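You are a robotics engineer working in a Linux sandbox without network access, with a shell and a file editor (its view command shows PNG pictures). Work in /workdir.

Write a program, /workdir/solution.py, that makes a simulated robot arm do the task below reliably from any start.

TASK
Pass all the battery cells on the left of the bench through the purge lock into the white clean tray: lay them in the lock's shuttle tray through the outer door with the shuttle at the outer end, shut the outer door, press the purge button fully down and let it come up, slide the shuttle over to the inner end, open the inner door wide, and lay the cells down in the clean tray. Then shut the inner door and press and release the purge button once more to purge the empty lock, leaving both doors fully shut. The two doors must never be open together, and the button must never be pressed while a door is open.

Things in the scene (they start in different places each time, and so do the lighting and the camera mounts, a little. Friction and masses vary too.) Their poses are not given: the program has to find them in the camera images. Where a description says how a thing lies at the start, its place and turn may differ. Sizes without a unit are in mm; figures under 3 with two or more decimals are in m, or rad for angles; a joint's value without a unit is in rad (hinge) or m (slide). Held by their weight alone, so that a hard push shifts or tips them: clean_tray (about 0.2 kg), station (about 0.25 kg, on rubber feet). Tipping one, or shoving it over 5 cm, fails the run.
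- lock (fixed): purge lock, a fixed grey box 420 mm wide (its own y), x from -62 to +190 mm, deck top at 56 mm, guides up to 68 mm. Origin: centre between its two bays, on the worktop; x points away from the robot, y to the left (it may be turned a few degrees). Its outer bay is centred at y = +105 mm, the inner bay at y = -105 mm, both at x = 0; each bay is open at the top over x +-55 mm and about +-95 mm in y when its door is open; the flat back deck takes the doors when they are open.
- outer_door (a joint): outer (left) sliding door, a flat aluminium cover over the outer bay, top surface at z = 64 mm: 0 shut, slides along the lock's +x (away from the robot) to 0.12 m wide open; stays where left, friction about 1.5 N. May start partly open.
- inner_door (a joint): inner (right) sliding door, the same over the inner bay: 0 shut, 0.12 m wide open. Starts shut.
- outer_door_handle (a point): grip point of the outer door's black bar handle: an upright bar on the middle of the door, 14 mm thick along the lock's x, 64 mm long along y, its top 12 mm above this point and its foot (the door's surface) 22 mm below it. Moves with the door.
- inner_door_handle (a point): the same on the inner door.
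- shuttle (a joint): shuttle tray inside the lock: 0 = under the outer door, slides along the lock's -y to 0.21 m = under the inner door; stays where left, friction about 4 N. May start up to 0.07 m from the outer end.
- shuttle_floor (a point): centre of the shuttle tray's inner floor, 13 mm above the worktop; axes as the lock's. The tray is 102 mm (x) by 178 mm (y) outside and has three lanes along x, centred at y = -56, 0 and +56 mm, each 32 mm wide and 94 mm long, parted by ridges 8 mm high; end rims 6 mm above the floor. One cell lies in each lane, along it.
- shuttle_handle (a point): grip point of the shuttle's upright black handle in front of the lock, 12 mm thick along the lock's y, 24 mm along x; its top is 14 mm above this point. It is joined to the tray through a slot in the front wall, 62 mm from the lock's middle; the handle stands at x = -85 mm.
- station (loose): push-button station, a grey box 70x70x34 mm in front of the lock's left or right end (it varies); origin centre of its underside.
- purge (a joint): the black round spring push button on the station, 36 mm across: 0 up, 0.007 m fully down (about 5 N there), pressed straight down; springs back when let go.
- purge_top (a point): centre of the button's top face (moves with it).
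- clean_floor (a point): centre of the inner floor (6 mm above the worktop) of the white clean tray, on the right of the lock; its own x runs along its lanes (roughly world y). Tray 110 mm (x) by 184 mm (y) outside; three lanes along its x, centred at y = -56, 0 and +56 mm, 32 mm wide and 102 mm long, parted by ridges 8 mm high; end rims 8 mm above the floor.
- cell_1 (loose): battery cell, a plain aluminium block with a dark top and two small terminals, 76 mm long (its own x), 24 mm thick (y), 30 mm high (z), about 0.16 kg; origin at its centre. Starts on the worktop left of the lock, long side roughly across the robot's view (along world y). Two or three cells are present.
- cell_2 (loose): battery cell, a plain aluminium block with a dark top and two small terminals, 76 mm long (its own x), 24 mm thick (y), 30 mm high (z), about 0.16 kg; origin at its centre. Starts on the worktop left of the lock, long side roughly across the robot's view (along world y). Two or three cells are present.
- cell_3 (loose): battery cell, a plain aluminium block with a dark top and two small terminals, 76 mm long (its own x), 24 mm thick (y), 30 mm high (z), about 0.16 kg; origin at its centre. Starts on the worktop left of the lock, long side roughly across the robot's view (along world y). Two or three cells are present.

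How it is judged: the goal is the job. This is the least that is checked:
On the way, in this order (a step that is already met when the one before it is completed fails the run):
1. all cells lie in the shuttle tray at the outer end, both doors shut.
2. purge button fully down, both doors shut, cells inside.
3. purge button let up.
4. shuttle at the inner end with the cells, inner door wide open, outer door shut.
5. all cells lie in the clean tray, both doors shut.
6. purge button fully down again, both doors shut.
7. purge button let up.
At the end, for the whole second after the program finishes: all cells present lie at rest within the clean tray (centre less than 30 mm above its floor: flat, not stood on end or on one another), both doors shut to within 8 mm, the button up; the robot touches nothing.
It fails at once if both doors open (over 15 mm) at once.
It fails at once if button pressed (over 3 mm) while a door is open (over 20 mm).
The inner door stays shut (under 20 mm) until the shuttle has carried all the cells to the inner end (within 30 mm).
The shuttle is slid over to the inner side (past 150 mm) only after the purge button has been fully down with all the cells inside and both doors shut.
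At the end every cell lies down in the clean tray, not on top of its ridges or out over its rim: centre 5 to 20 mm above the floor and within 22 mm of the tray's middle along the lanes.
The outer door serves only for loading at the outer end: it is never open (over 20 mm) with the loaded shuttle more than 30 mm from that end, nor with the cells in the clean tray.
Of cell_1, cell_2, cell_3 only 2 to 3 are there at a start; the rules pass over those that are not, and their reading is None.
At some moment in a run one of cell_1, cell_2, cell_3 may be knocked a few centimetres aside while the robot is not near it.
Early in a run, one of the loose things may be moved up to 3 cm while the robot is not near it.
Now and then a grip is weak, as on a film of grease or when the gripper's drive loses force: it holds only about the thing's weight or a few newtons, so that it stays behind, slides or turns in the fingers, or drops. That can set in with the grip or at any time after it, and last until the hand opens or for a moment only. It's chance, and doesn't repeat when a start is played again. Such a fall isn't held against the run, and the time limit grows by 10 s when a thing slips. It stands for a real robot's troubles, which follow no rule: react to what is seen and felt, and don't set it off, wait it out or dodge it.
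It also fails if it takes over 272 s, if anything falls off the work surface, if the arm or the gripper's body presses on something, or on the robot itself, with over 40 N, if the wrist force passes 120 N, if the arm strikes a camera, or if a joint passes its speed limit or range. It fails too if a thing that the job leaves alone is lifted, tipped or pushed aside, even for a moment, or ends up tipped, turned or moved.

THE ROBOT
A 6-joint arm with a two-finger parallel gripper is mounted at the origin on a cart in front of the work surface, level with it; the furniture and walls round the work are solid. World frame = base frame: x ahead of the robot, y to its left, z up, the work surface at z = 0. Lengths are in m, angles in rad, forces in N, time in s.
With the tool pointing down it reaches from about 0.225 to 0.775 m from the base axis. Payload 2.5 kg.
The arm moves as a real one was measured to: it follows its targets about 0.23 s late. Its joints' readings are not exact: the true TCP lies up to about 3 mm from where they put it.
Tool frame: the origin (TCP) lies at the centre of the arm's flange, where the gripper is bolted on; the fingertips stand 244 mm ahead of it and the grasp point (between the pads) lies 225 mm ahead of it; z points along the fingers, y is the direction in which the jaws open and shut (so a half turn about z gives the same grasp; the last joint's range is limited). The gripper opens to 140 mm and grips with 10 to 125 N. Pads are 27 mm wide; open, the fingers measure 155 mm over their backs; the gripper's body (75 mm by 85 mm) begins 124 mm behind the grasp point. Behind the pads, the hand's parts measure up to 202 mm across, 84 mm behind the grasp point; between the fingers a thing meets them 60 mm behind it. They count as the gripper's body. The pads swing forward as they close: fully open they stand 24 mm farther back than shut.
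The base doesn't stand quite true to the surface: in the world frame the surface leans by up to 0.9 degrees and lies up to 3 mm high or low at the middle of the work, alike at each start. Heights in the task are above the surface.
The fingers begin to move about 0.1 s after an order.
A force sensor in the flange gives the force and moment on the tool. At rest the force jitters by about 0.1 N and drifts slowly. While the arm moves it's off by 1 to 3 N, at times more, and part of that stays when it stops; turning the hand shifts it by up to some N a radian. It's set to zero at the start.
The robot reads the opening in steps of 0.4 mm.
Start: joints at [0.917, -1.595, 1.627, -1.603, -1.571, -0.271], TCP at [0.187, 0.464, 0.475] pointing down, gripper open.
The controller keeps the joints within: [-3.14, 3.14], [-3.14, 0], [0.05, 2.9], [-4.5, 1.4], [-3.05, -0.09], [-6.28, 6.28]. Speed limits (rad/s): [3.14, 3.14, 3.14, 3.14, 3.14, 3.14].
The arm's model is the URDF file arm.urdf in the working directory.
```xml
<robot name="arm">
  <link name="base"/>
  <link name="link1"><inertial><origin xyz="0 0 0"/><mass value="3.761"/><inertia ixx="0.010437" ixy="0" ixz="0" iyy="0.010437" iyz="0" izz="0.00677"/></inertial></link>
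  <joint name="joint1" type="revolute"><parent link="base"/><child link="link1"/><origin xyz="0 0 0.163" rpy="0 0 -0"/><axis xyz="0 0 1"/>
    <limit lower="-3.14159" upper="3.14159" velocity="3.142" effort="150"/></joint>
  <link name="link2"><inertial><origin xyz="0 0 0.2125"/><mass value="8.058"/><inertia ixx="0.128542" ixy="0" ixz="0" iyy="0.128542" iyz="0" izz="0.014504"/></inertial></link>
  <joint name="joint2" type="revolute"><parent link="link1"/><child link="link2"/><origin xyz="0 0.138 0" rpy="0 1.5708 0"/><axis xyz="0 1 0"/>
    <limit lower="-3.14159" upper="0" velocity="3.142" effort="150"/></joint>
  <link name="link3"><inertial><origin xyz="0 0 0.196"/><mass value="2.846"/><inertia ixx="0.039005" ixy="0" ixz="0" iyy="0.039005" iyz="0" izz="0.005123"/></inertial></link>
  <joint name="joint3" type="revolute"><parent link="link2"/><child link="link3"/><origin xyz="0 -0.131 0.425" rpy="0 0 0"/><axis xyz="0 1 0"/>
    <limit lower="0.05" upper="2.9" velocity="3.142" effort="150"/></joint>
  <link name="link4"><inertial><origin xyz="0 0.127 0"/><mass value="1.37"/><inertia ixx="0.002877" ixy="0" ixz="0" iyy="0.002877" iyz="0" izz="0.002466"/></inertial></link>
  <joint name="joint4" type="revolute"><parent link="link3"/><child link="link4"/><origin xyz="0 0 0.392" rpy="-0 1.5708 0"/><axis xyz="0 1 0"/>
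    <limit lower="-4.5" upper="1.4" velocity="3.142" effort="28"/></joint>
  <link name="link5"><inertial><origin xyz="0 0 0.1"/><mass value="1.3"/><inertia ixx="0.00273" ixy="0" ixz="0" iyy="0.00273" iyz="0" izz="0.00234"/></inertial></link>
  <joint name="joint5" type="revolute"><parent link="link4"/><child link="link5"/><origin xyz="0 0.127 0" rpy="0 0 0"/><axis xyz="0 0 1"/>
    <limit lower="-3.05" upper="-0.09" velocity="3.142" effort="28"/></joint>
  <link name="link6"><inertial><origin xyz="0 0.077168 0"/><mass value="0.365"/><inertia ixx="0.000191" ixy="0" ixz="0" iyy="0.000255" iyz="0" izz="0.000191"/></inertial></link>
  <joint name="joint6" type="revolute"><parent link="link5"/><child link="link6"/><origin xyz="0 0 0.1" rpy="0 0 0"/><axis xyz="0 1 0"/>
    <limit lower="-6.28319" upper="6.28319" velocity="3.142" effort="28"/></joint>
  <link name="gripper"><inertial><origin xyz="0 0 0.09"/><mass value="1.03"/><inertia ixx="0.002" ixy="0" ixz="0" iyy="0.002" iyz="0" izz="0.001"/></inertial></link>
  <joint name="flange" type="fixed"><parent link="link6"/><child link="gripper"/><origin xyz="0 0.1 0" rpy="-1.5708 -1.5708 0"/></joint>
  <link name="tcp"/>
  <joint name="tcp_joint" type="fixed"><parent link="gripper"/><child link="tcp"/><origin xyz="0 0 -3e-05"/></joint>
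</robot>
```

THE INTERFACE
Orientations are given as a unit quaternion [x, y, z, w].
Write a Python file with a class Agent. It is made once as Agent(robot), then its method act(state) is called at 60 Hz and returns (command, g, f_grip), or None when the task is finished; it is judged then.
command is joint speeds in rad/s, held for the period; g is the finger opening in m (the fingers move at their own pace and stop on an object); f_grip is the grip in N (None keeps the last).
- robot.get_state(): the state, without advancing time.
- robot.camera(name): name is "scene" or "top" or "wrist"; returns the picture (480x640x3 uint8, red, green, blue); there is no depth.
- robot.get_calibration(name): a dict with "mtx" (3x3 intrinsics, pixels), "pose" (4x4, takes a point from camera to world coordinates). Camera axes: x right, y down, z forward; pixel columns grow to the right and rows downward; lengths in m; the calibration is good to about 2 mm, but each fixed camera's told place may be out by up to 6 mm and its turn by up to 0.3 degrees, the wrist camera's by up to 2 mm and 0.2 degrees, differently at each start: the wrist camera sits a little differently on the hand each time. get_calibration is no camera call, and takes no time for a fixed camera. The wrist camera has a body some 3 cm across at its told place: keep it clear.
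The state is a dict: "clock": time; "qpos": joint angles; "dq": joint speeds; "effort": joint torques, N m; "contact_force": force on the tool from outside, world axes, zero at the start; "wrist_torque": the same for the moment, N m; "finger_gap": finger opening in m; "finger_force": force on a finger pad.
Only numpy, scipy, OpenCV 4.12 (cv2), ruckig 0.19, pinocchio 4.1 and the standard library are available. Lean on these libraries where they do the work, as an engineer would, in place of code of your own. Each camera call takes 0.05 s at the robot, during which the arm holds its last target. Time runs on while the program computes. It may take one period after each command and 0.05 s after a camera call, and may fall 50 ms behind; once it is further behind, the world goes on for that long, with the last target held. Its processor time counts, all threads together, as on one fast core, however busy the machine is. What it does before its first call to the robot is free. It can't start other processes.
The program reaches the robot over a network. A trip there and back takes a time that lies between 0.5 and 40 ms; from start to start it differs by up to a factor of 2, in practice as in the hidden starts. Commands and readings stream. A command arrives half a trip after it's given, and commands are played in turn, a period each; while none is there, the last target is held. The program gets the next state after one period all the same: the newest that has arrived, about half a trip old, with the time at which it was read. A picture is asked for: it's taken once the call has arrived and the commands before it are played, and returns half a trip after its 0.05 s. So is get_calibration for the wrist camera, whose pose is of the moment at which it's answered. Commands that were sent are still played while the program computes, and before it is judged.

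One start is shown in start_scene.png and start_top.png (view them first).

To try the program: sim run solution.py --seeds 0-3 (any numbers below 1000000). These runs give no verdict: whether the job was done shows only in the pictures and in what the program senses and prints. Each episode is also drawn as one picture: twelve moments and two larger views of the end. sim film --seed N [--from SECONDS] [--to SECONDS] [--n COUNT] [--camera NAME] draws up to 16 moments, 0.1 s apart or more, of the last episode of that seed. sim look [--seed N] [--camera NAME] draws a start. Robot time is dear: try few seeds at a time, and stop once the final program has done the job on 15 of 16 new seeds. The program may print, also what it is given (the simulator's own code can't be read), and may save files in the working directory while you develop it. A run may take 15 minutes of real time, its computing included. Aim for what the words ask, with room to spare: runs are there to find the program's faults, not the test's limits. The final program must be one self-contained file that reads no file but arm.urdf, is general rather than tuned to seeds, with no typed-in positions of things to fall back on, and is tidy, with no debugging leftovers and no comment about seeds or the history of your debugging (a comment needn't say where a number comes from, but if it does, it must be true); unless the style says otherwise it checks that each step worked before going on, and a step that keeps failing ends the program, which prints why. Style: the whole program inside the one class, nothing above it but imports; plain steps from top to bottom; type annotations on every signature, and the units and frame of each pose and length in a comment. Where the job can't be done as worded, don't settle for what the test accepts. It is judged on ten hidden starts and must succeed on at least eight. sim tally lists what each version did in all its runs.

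View /workdir/start_scene.png

View /workdir/start_top.png

```bash
cd /workdir; ls -la; sim --help; sim run --help; sim look --help; sim film --help; nproc; python -V
```

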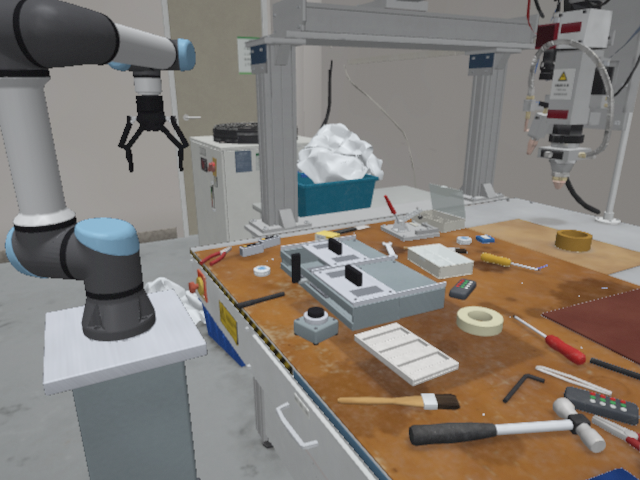

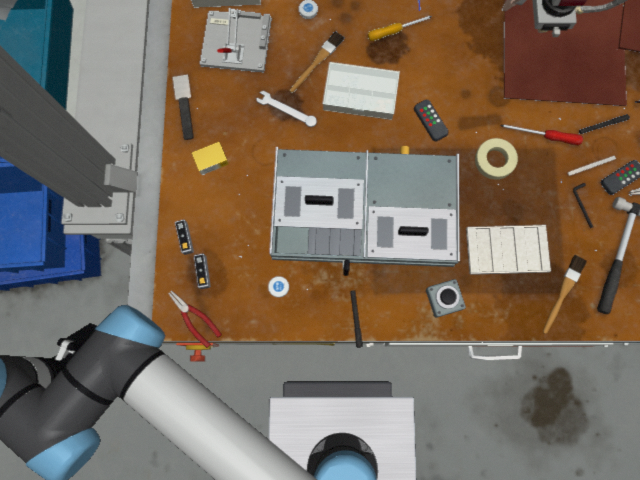

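```text
total 844
drwxr-xr-x  3 agent agent   4096 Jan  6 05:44 .
drwxr-xr-x 23 root  root    4096 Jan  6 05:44 ..
-rw-r--r--  1 agent agent   2853 Jan  1  1970 arm.urdf
drwxr-xr-x  2 agent agent   4096 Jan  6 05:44 pics
-rw-r--r--  1 agent agent 395253 Jan  1  1970 start_scene.png
-rw-r--r--  1 agent agent 447470 Jan  1  1970 start_top.png
usage: sim [-h] {run,look,film,tally} ...

positional arguments:
  {run,look,film,tally}

options:
  -h, --help            show this help message and exit
usage: sim run [-h] [--seeds SEEDS] [--film] program

positional arguments:
  program

options:
  -h, --help     show this help message and exit
  --seeds SEEDS
  --film
usage: sim look [-h] [--seed SEED] [--camera CAMERA]

options:
  -h, --help       show this help message and exit
  --seed SEED
  --camera CAMERA
usage: sim film [-h] [--seed SEED] [--from START] [--to STOP] [--n N]
                [--camera CAMERA]

options:
  -h, --help       show this help message and exit
  --seed SEED
  --from START
  --to STOP
  --n N
  --camera CAMERA
4
Python 3.13.15
```

```bash
cd /workdir; for s in 0 1 2 3 4 5 6 7; do sim look --seed $s --camera top; done; sim look --seed 0 --camera wrist; sim look --seed 1; ls -la pics; sim tally
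```

```text
picture: /workdir/pics/look_1.png
picture: /workdir/pics/look_2.png
picture: /workdir/pics/look_3.png
picture: /workdir/pics/look_4.png
picture: /workdir/pics/look_5.png
picture: /workdir/pics/look_6.png
picture: /workdir/pics/look_7.png
picture: /workdir/pics/look_8.png
picture: /workdir/pics/look_9.png
picture: /workdir/pics/look_10.png
total 4324
drwxr-xr-x 2 agent agent   4096 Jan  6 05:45 .
drwxr-xr-x 3 agent agent   4096 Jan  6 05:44 ..
-rw-r--r-- 1 agent agent 445324 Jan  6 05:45 look_1.png
-rw-r--r-- 1 agent agent 392759 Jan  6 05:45 look_10.png
-rw-r--r-- 1 agent agent 448118 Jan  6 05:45 look_2.png
-rw-r--r-- 1 agent agent 452462 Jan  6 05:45 look_3.png
-rw-r--r-- 1 agent agent 446228 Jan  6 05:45 look_4.png
-rw-r--r-- 1 agent agent 449780 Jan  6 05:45 look_5.png
-rw-r--r-- 1 agent agent 450901 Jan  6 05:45 look_6.png
-rw-r--r-- 1 agent agent 444008 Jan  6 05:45 look_7.png
-rw-r--r-- 1 agent agent 450007 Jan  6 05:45 look_8.png
-rw-r--r-- 1 agent agent 425758 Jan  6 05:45 look_9.png
no runs yet
```

```bash
cd /workdir; python -c "
import cv2,numpy as np
I=[cv2.imread(f'pics/look_{i}.png') for i in range(1,9)]
print(I[0].shape)
cv2.imwrite('/tmp/a.png',np.vstack([np.hstack(I[0:2]),np.hstack(I[2:4])]))
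cv2.imwrite('/tmp/b.png',np.vstack([np.hstack(I[4:6]),np.hstack(I[6:8])]))
"
```

View /tmp/a.png

View /tmp/b.png

View /workdir/pics/look_9.png

```text
(480, 640, 3)
```

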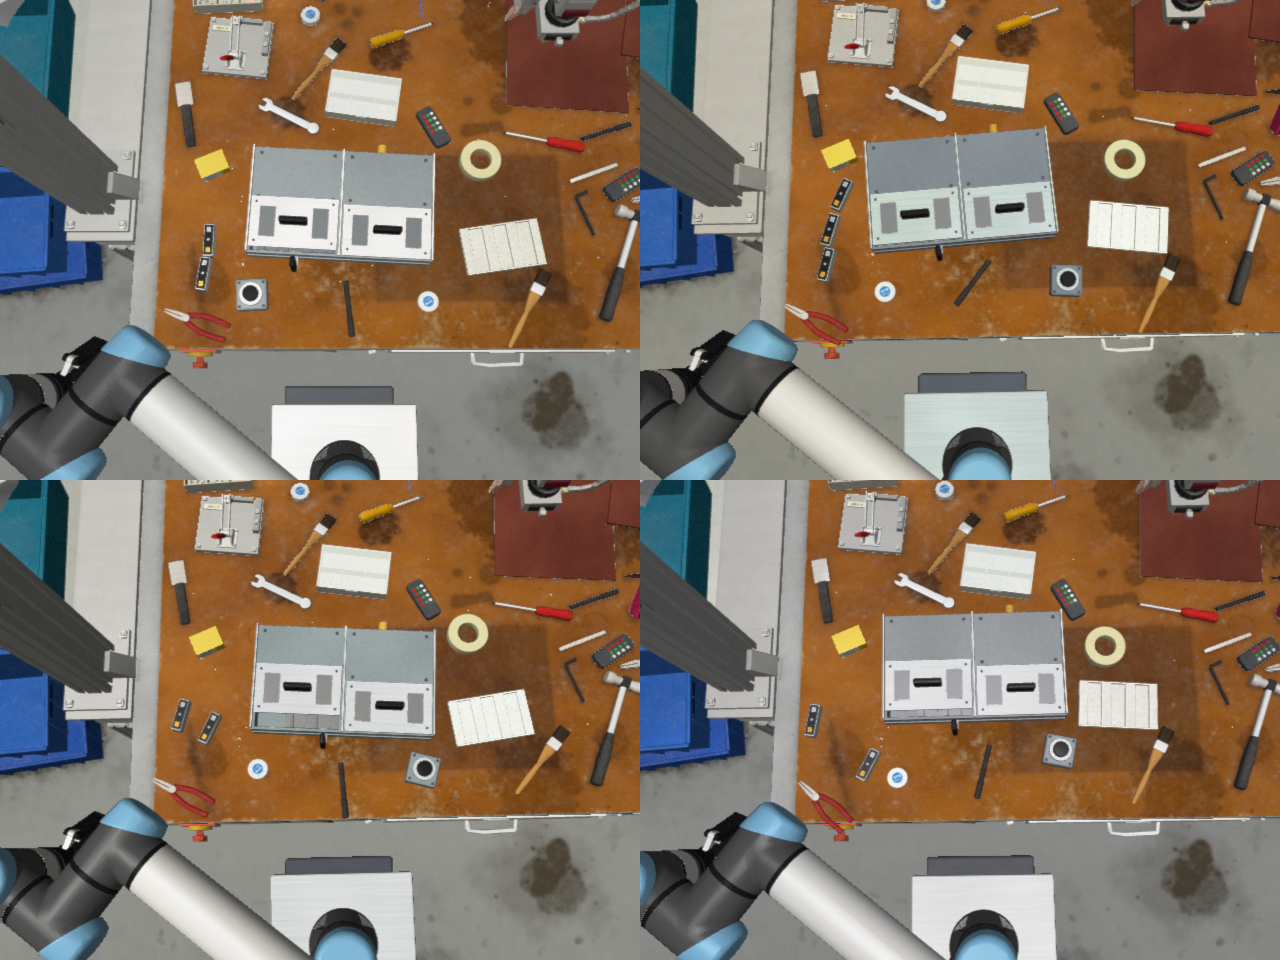

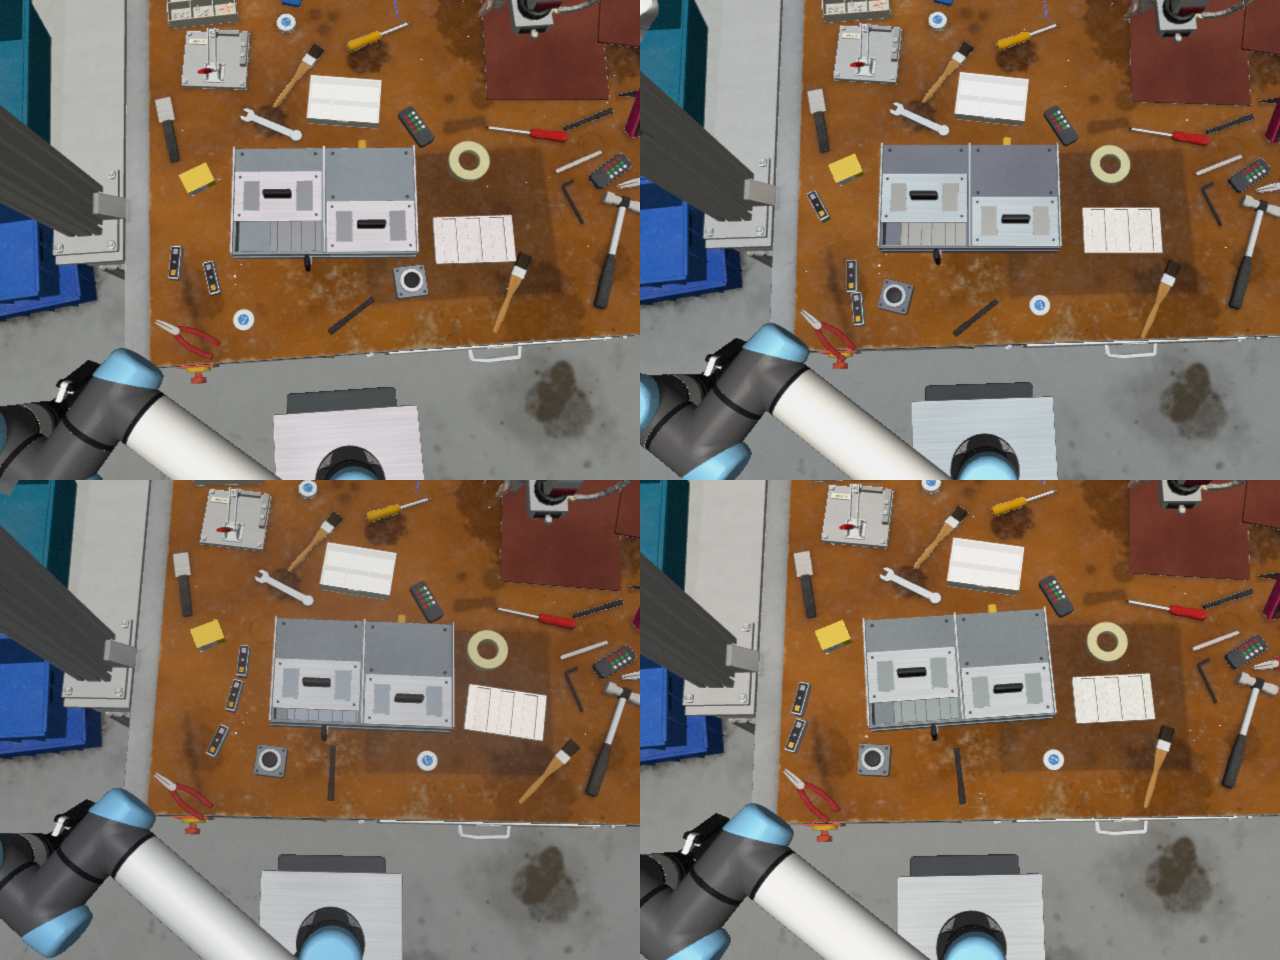

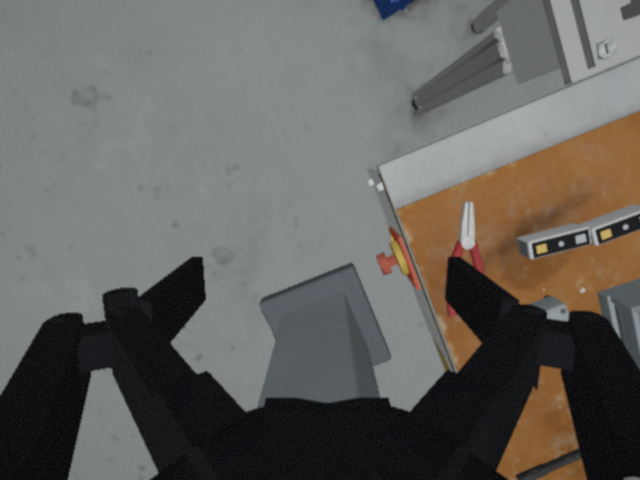

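```bash
cd /workdir; mkdir -p dev; cat > dev/p0.py <<'E'
import numpy as np, pinocchio as pin, os
np.set_printoptions(precision=4,suppress=True)
class Agent:
    def __init__(s,r):
        s.r=r
        print(os.getcwd())
        m=pin.buildModelFromUrdf('arm.urdf'); d=m.createData()
        st=r.get_state(); print(st)
        pin.framesForwardKinematics(m,d,np.array(st['qpos'])); T=d.oMf[m.getFrameId('tcp')].homogeneous; print(T)
        for n in ['scene','top','wrist']:
            c=r.get_calibration(n); print(n,c)
        print(np.linalg.inv(T)@c['pose'])
    def act(s,st): return None
E
sim run dev/p0.py --seeds 0
```

```text
seed 0: ran (1.3 s)
  peaks (forces smoothed over 0.04 s; joint_speed as a share of its limit): {'wrist_N': 0.03, 'joint_speed': 0.0}
  printed:
    /workdir
    {'clock': 0.0, 'qpos': array([ 0.9167, -1.5945,  1.6272, -1.6035, -1.5708, -0.2714]), 'dq': array([ 0.0003, -0.0007, -0.002 ,  0.0002, -0.0014,  0.0003]), 'effort': array([ -0.1014, -22.0086, -23.7254,  -2.6786,   0.0024,   0.0096]), 'contact_force': array([0., 0., 0.]), 'wrist_torque': array([-0.    , -0.0005,  0.0003]), 'finger_force': 0.0, 'finger_gap': 0.140049}
    [[ 0.3735  0.9276 -0.      0.1868]
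     [ 0.9276 -0.3735 -0.      0.4638]
     [-0.0001 -0.     -1.      0.4751]
     [ 0.      0.      0.      1.    ]]
    scene {'mtx': array([[468.9417,   0.    , 311.1683],
           [  0.    , 468.9417, 247.0681],
           [  0.    ,   0.    ,   1.    ]]), 'pose': array([[ 0.8788, -0.1881,  0.4385, -0.0613],
           [-0.4762, -0.2867,  0.8313, -1.0372],
           [-0.0306, -0.9394, -0.3415,  0.5074],
           [ 0.    ,  0.    ,  0.    ,  1.    ]])}
    top {'mtx': array([[595.3634,   0.    , 329.3358],
           [  0.    , 595.3634, 238.4681],
           [  0.    ,   0.    ,   1.    ]]), 'pose': array([[-0.0043, -0.9788,  0.2046,  0.2427],
           [-1.    ,  0.0025, -0.0094,  0.0442],
           [ 0.0087, -0.2047, -0.9788,  1.3648],
           [ 0.    ,  0.    ,  0.    ,  1.    ]])}
    wrist {'mtx': array([[360.3618,   0.    , 324.731 ],
           [  0.    , 360.3618, 231.8842],
           [  0.    ,   0.    ,   1.    ]]), 'pose': array([[ 0.9275, -0.3661, -0.0757,  0.2121],
           [-0.3738, -0.9079, -0.1898,  0.5277],
           [ 0.0007,  0.2044, -0.9789,  0.4554],
           [ 0.    ,  0.    ,  0.    ,  1.    ]])}
    [[-0.0004 -0.9789 -0.2043  0.0688]
     [ 1.     -0.0005  0.0007 -0.0004]
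     [-0.0007 -0.2043  0.9789  0.0197]
     [ 0.      0.      0.      1.    ]]
1 run
```

```bash
cd /workdir; mkdir -p dev/d; cat > dev/base.py <<'E'
import numpy as np, pinocchio as pin, cv2, ruckig, pickle, time
np.set_printoptions(precision=4,suppress=True,linewidth=200)
class Base:
    DT=1/60
    def __init__(s,r):
        s.r=r; s.m=pin.buildModelFromUrdf('arm.urdf'); s.d=s.m.createData(); s.f=s.m.getFrameId('tcp')
        s.st=r.get_state(); s.q=np.array(s.st['qpos']); T=s.fk(s.q)
        s.p=np.r_[T[:3,3]-[0,0,.244],np.arctan2(T[1,0],T[0,0])]; s.g=.14; s.fg=20.; s.gen=s.run(); s.log=[]; s.shots={}
    def fk(s,q):
        pin.framesForwardKinematics(s.m,s.d,q); return s.d.oMf[s.f].homogeneous.copy()
    def ik(s,p):
        c,n=np.cos(p[3]),np.sin(p[3]); G=pin.SE3(np.array([[c,n,0],[n,-c,0],[0,0,-1.]]),p[:3]+[0,0,.244]); q=s.q.copy()
        for _ in range(3):
            J=pin.computeFrameJacobian(s.m,s.d,q,s.f); pin.framesForwardKinematics(s.m,s.d,q)
            q+=np.linalg.solve(J,pin.log6(s.d.oMf[s.f].actInv(G)).vector)
        return q
    def act(s,st):
        s.st=st
        try: next(s.gen)
        except StopIteration: return None
        q=s.ik(s.p); v=(q-s.q)/s.DT; s.q=q
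        T=s.fk(np.array(st['qpos']))
        s.log.append(np.r_[st['clock'],s.p,T[:3,3]+.244*T[:3,2],st['contact_force'],st['finger_gap'],st['finger_force'],st['wrist_torque']])
        return v,s.g,s.fg
    def wait(s,t):
        for _ in range(int(t*60)): yield
    def move(s,p,v=.3,stop=None):
        a=s.p.copy(); d=np.array(p,float)-a; L=max(np.linalg.norm(d[:3]),abs(d[3])*.2,1e-6)
        i=ruckig.InputParameter(1); i.target_position=[L]; i.max_velocity=[v]; i.max_acceleration=[1.]; i.max_jerk=[6.]
        t=ruckig.Trajectory(1); ruckig.Ruckig(1).calculate(i,t)
        for k in np.arange(s.DT,t.duration+s.DT,s.DT):
            s.p=a+d*t.at_time(min(k,t.duration))[0][0]/L; yield
            if stop and stop(): return
    def shot(s,name,cam='wrist'):
        im=s.r.camera(cam); c=s.r.get_calibration(cam); st=s.r.get_state()
        s.shots[name]=dict(im=im,K=c['mtx'],T=c['pose'],tcp=s.fk(np.array(st['qpos'])),st=st,p=s.p.copy())
    def save(s,n): pickle.dump((s.shots,np.array(s.log)),open(f'dev/d/{n}.pkl','wb'))
E
cat dev/base.py > dev/p1.py; cat >> dev/p1.py <<'E'
class Agent(Base):
    def run(s):
        s.shot('top','top'); s.shot('scene','scene')
        for n,p in dict(cells=[.42,.33,.15,0],outer=[.45,.15,.15,0],mid=[.47,.04,.22,0],mid90=[.50,0,.22,np.pi/2],midm90=[.5,.08,.22,-np.pi/2],inner=[.45,-.06,.15,0],tray=[.44,-.3,.12,0],st=[.36,-.15,.12,0]).items():
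            yield from s.move(p); yield from s.wait(.8); s.shot(n)
        for g in (.06,.04,.024,0):
            s.g=g; yield from s.wait(1.5); s.shot(f'g{g}'); s.shot(f'sg{g}','scene')
        s.save('p1')
E
sim run dev/p1.py --seeds 4; cat > dev/show.py <<'E'
import pickle,sys,cv2,numpy as np
S,L=pickle.load(open(f'dev/d/{sys.argv[1]}.pkl','rb'))
names=sys.argv[2:] or list(S)
I=[]
for n in names:
    im=S[n]['im'][...,::-1].copy(); cv2.putText(im,n,(5,20),0,.6,(0,255,0),2); I.append(im)
c=2 if len(I)<=4 else 3
while len(I)%c: I.append(I[0]*0)
cv2.imwrite('/tmp/a.png',np.vstack([np.hstack(I[i:i+c]) for i in range(0,len(I),c)]))
E
python dev/show.py p1 cells outer mid mid90 midm90 inner tray st g0.024
```

View /tmp/a.png

```text
seed 4: ran (26.04 s)
  peaks (forces smoothed over 0.04 s; joint_speed as a share of its limit): {'wrist_N': 1.07, 'joint_speed': 0.57}
seed 4 drawn, picture: /workdir/pics/film_2_4.png
1 run
```

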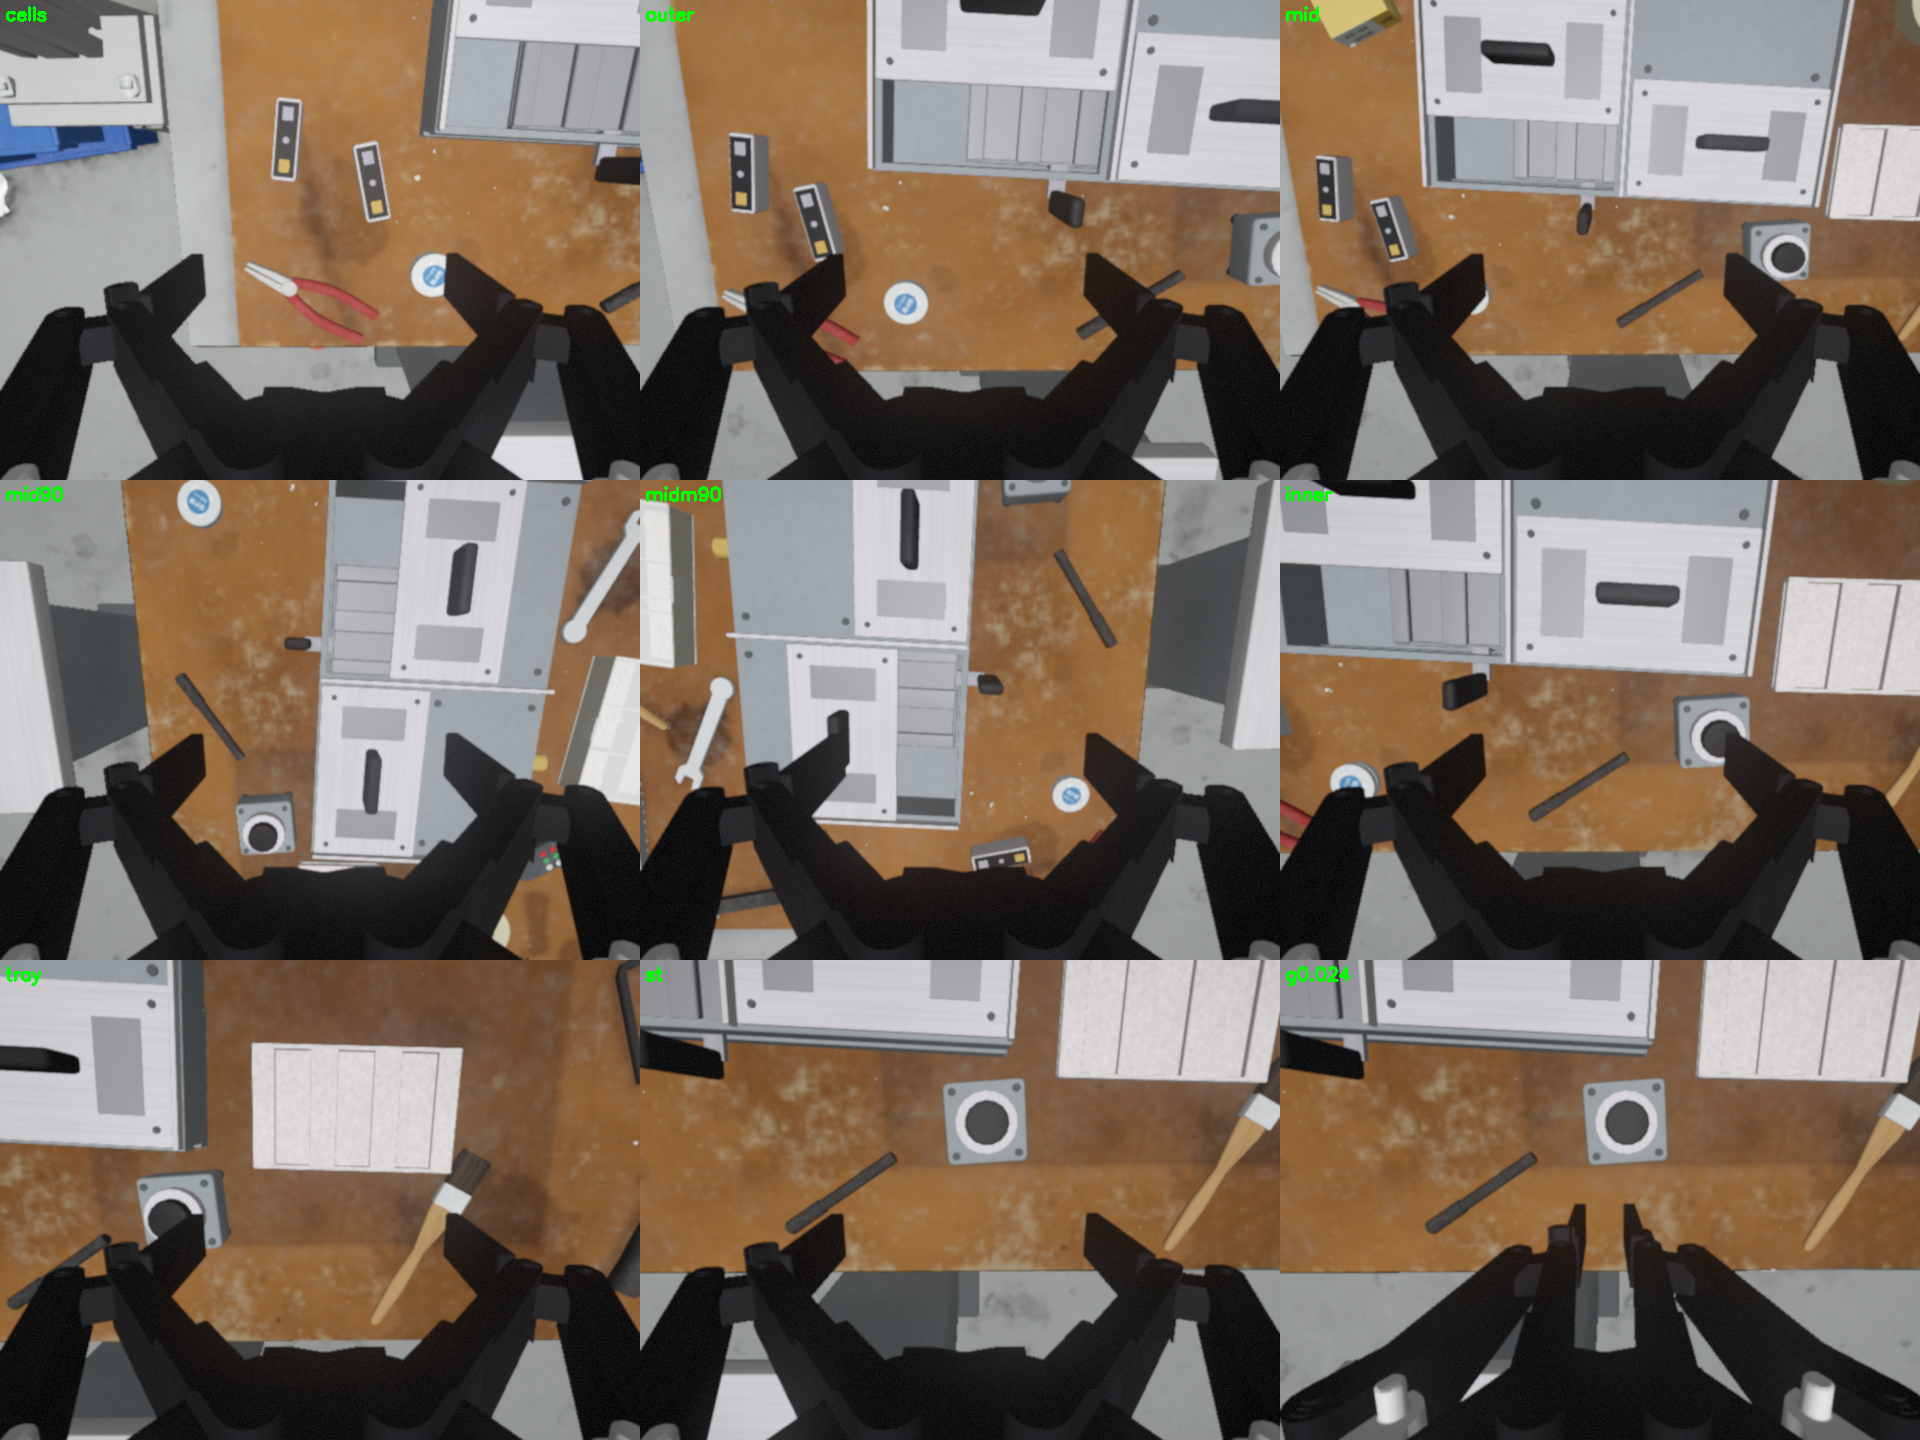

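```bash
cd /workdir; cat > dev/u.py <<'E'
import pickle,sys,cv2,numpy as np
np.set_printoptions(precision=4,suppress=True,linewidth=200)
def load(n): return pickle.load(open(f'/workdir/dev/d/{n}.pkl','rb'))
def rect(sh,cx,cy,z,hx,hy,res):
    # rows: -x, cols: -y
    Ti=np.linalg.inv(sh['T']); A=np.array([[0,-res,cx+hx],[-res,0,cy+hy],[0,0,z],[0,0,1]])
    H=sh['K']@Ti[:3]@A
    return cv2.warpPerspective(sh['im'],H,(int(2*hy/res),int(2*hx/res)),flags=cv2.INTER_CUBIC|cv2.WARP_INVERSE_MAP)[...,::-1].copy()
E
python - <<'E'
import sys; sys.path.insert(0,'dev')
from u import *
S,L=load('p1')
for n,s in S.items():
    print(n,s['st']['clock'],(s['tcp'][:3,3]+.244*s['tcp'][:3,2]-s['p'][:3])*1000,s['st']['contact_force'],s['st']['finger_gap'], (np.linalg.inv(s['tcp'])@s['T'])[:3,3])
print(L[:110:4,[0,1,2,3,5,6,7,8,9,10]])
print(L[-370:-270:4,[0,11,12]])
cv2.imwrite('/tmp/a.png',np.vstack([np.hstack([rect(S[n],.53,.04,.064,.2,.24,.0005) for n in r]) for r in (['mid','top'],['mid90','midm90'])]))
E
```

View /tmp/a.png

```text
top 0.05 [0.0235 0.0068 0.0574] [-0.0258  0.0155 -0.1307] 0.140049 [-0.3784  0.2145 -0.8818]
scene 0.1083 [-0.0114 -0.0143  0.0023] [ 0.0604  0.1629 -0.0885] 0.140049 [-1.4595  0.3321 -0.056 ]
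cells 2.3833 [0.0187 0.0176 0.0067] [-0.1222  4.6142  0.1157] 0.140049 [ 0.0687 -0.0004  0.0197]
outer 4.325 [ 0.0301 -0.0023  0.0329] [0.443  4.6655 0.196 ] 0.140049 [ 0.0687 -0.0004  0.0197]
mid 6.0917 [ 0.0406 -0.0331  0.0191] [ 0.4511  4.8057 -0.4381] 0.140049 [ 0.0687 -0.0004  0.0197]
mid90 8.4667 [ 0.0264 -0.0076 -0.0144] [ 1.4232  0.3266 -0.1548] 0.140049 [ 0.0687 -0.0004  0.0197]
midm90 11.8917 [0.0152 0.0231 0.0238] [5.6526 5.3347 0.0252] 0.140049 [ 0.0688 -0.0004  0.0197]
inner 14.2667 [0.0318 0.0095 0.014 ] [0.9045 5.0511 0.1669] 0.140049 [ 0.0687 -0.0003  0.0197]
tray 16.4083 [-0.0017 -0.0224  0.0041] [-0.0477  4.6126 -0.1417] 0.140049 [ 0.0688 -0.0004  0.0197]
st 18.3 [ 0.0132 -0.0073 -0.0037] [ 0.4394  3.6576 -0.0687] 0.140049 [ 0.0687 -0.0004  0.0197]
g0.06 19.8583 [ 0.0111 -0.0173  0.0268] [0.5984 3.9989 0.2218] 0.05985 [ 0.0688 -0.0004  0.0197]
sg0.06 19.9083 [ 0.0092 -0.0261  0.0119] [ 0.4027  4.0388 -0.0189] 0.05985 [-0.4103  0.8641 -0.1671]
g0.04 21.4667 [ 0.0183 -0.0404  0.0288] [0.6471 3.7421 0.3984] 0.0399 [ 0.0687 -0.0004  0.0197]
sg0.04 21.5167 [-0.0125 -0.0244  0.0011] [0.577  3.8867 0.3049] 0.0399 [-0.4102  0.8642 -0.1672]
g0.024 23.075 [ 0.0222 -0.0107  0.0107] [0.3572 3.9702 0.3237] 0.02394 [ 0.0687 -0.0004  0.0197]
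sg0.024 23.1333 [ 0.0222 -0.0156  0.0252] [0.5441 4.0577 0.4628] 0.02394 [-0.4103  0.8641 -0.1672]
g0 24.6917 [ 0.0111 -0.0341  0.0087] [0.5567 4.1437 0.3682] 0.0 [ 0.0687 -0.0004  0.0197]
sg0 24.7417 [ 0.0109 -0.0396  0.0055] [0.3443 3.965  0.1325] 0.0 [-0.4103  0.8641 -0.1672]
[[ 0.      0.1867  0.4638  0.2311  0.1867  0.4638  0.2311  0.      0.      0.    ]
 [ 0.175   0.1872  0.4635  0.2309  0.1868  0.4638  0.2311  0.2072  0.0734 -0.1361]
 [ 0.2417  0.1895  0.4622  0.2301  0.1868  0.4638  0.2311 -0.2036  0.0616  0.0802]
 [ 0.3083  0.1951  0.459   0.2282  0.1871  0.4636  0.231   0.1411 -0.1927  0.0062]
 [ 0.375   0.2043  0.4537  0.225   0.1882  0.4631  0.2307 -0.8241  0.8197 -0.3097]
 [ 0.4417  0.2171  0.4464  0.2205  0.1909  0.4615  0.2297 -0.7643  1.1009  0.6081]
 [ 0.5083  0.2325  0.4376  0.2152  0.1961  0.4587  0.2279 -0.788   1.3065  0.424 ]
 [ 0.575   0.249   0.4281  0.2094  0.2041  0.4543  0.2252 -1.9108  1.8041  0.3866]
 [ 0.6417  0.2656  0.4186  0.2037  0.2148  0.4483  0.2215 -0.7773  0.825   0.6483]
 [ 0.7083  0.2822  0.409   0.1979  0.2278  0.4412  0.217  -1.5581  1.6547 -0.3827]
 [ 0.775   0.2989  0.3995  0.1921  0.2423  0.4332  0.2121 -0.8963  2.4357  0.75  ]
 [ 0.8417  0.3155  0.39    0.1863  0.2576  0.4246  0.2067  0.1316  2.3368  0.1515]
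 [ 0.9083  0.3321  0.3804  0.1806  0.2735  0.4157  0.2012  0.3051  3.3839 -0.1798]
 [ 0.975   0.3487  0.3709  0.1748  0.2897  0.4065  0.1956 -0.2405  0.9024 -0.7785]
 [ 1.0417  0.3653  0.3614  0.169   0.306   0.3972  0.1899 -0.5347  2.8603 -0.1962]
 [ 1.1083  0.3815  0.3521  0.1634  0.3226  0.3878  0.1843  0.4427  3.2323  0.7695]
 [ 1.175   0.3959  0.3438  0.1584  0.339   0.3784  0.1786 -0.6855  4.3973  0.1679]
 [ 1.2417  0.4071  0.3374  0.1545  0.3553  0.369   0.1728  0.934   2.7553  0.6482]
 [ 1.3083  0.4146  0.3331  0.1519  0.3708  0.36    0.1675  0.4083  4.6691 -0.8035]
 [ 1.375   0.4186  0.3308  0.1505  0.3846  0.3518  0.1626  2.0592  3.956  -1.1749]
 [ 1.4417  0.4199  0.3301  0.15    0.3961  0.3449  0.1585  2.382   3.7691 -1.3096]
 [ 1.5083  0.42    0.33    0.15    0.4048  0.3395  0.1554  1.2311  3.6851 -2.0601]
 [ 1.575   0.42    0.33    0.15    0.4108  0.3358  0.1532  0.8395  3.2714  0.0053]
 [ 1.6417  0.42    0.33    0.15    0.4145  0.3334  0.1519  0.6998  3.7866 -0.2324]
 [ 1.7083  0.42    0.33    0.15    0.4169  0.332   0.1511  0.1726  4.1033 -0.3777]
 [ 1.775   0.42    0.33    0.15    0.4182  0.3311  0.1506  0.4194  3.9587  0.0941]
 [ 1.8417  0.42    0.33    0.15    0.4189  0.3306  0.1504  0.4555  4.4769 -0.0512]
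 [ 1.9083  0.42    0.33    0.15    0.4194  0.3304  0.1502  0.1267  4.4231 -0.3603]]
[[18.075   0.14    0.    ]
 [18.1417  0.14    0.    ]
 [18.2083  0.14    0.    ]
 [18.3333  0.14    0.    ]
 [18.4     0.14    0.    ]
 [18.4667  0.1261  0.    ]
 [18.5333  0.1093  0.    ]
 [18.6     0.0926  0.    ]
 [18.6667  0.0758  0.    ]
 [18.7333  0.061   0.    ]
 [18.8     0.0599  0.    ]
 [18.8667  0.0599  0.    ]
 [18.9333  0.0599  0.    ]
 [19.      0.0599  0.    ]
 [19.0667  0.0599  0.    ]
 [19.1333  0.0599  0.    ]
 [19.2     0.0599  0.    ]
 [19.2667  0.0599  0.    ]
 [19.3333  0.0599  0.    ]
 [19.4     0.0599  0.    ]
 [19.4667  0.0599  0.    ]
 [19.5333  0.0599  0.    ]
 [19.6     0.0599  0.    ]
 [19.6667  0.0599  0.    ]
 [19.7333  0.0599  0.    ]]
```

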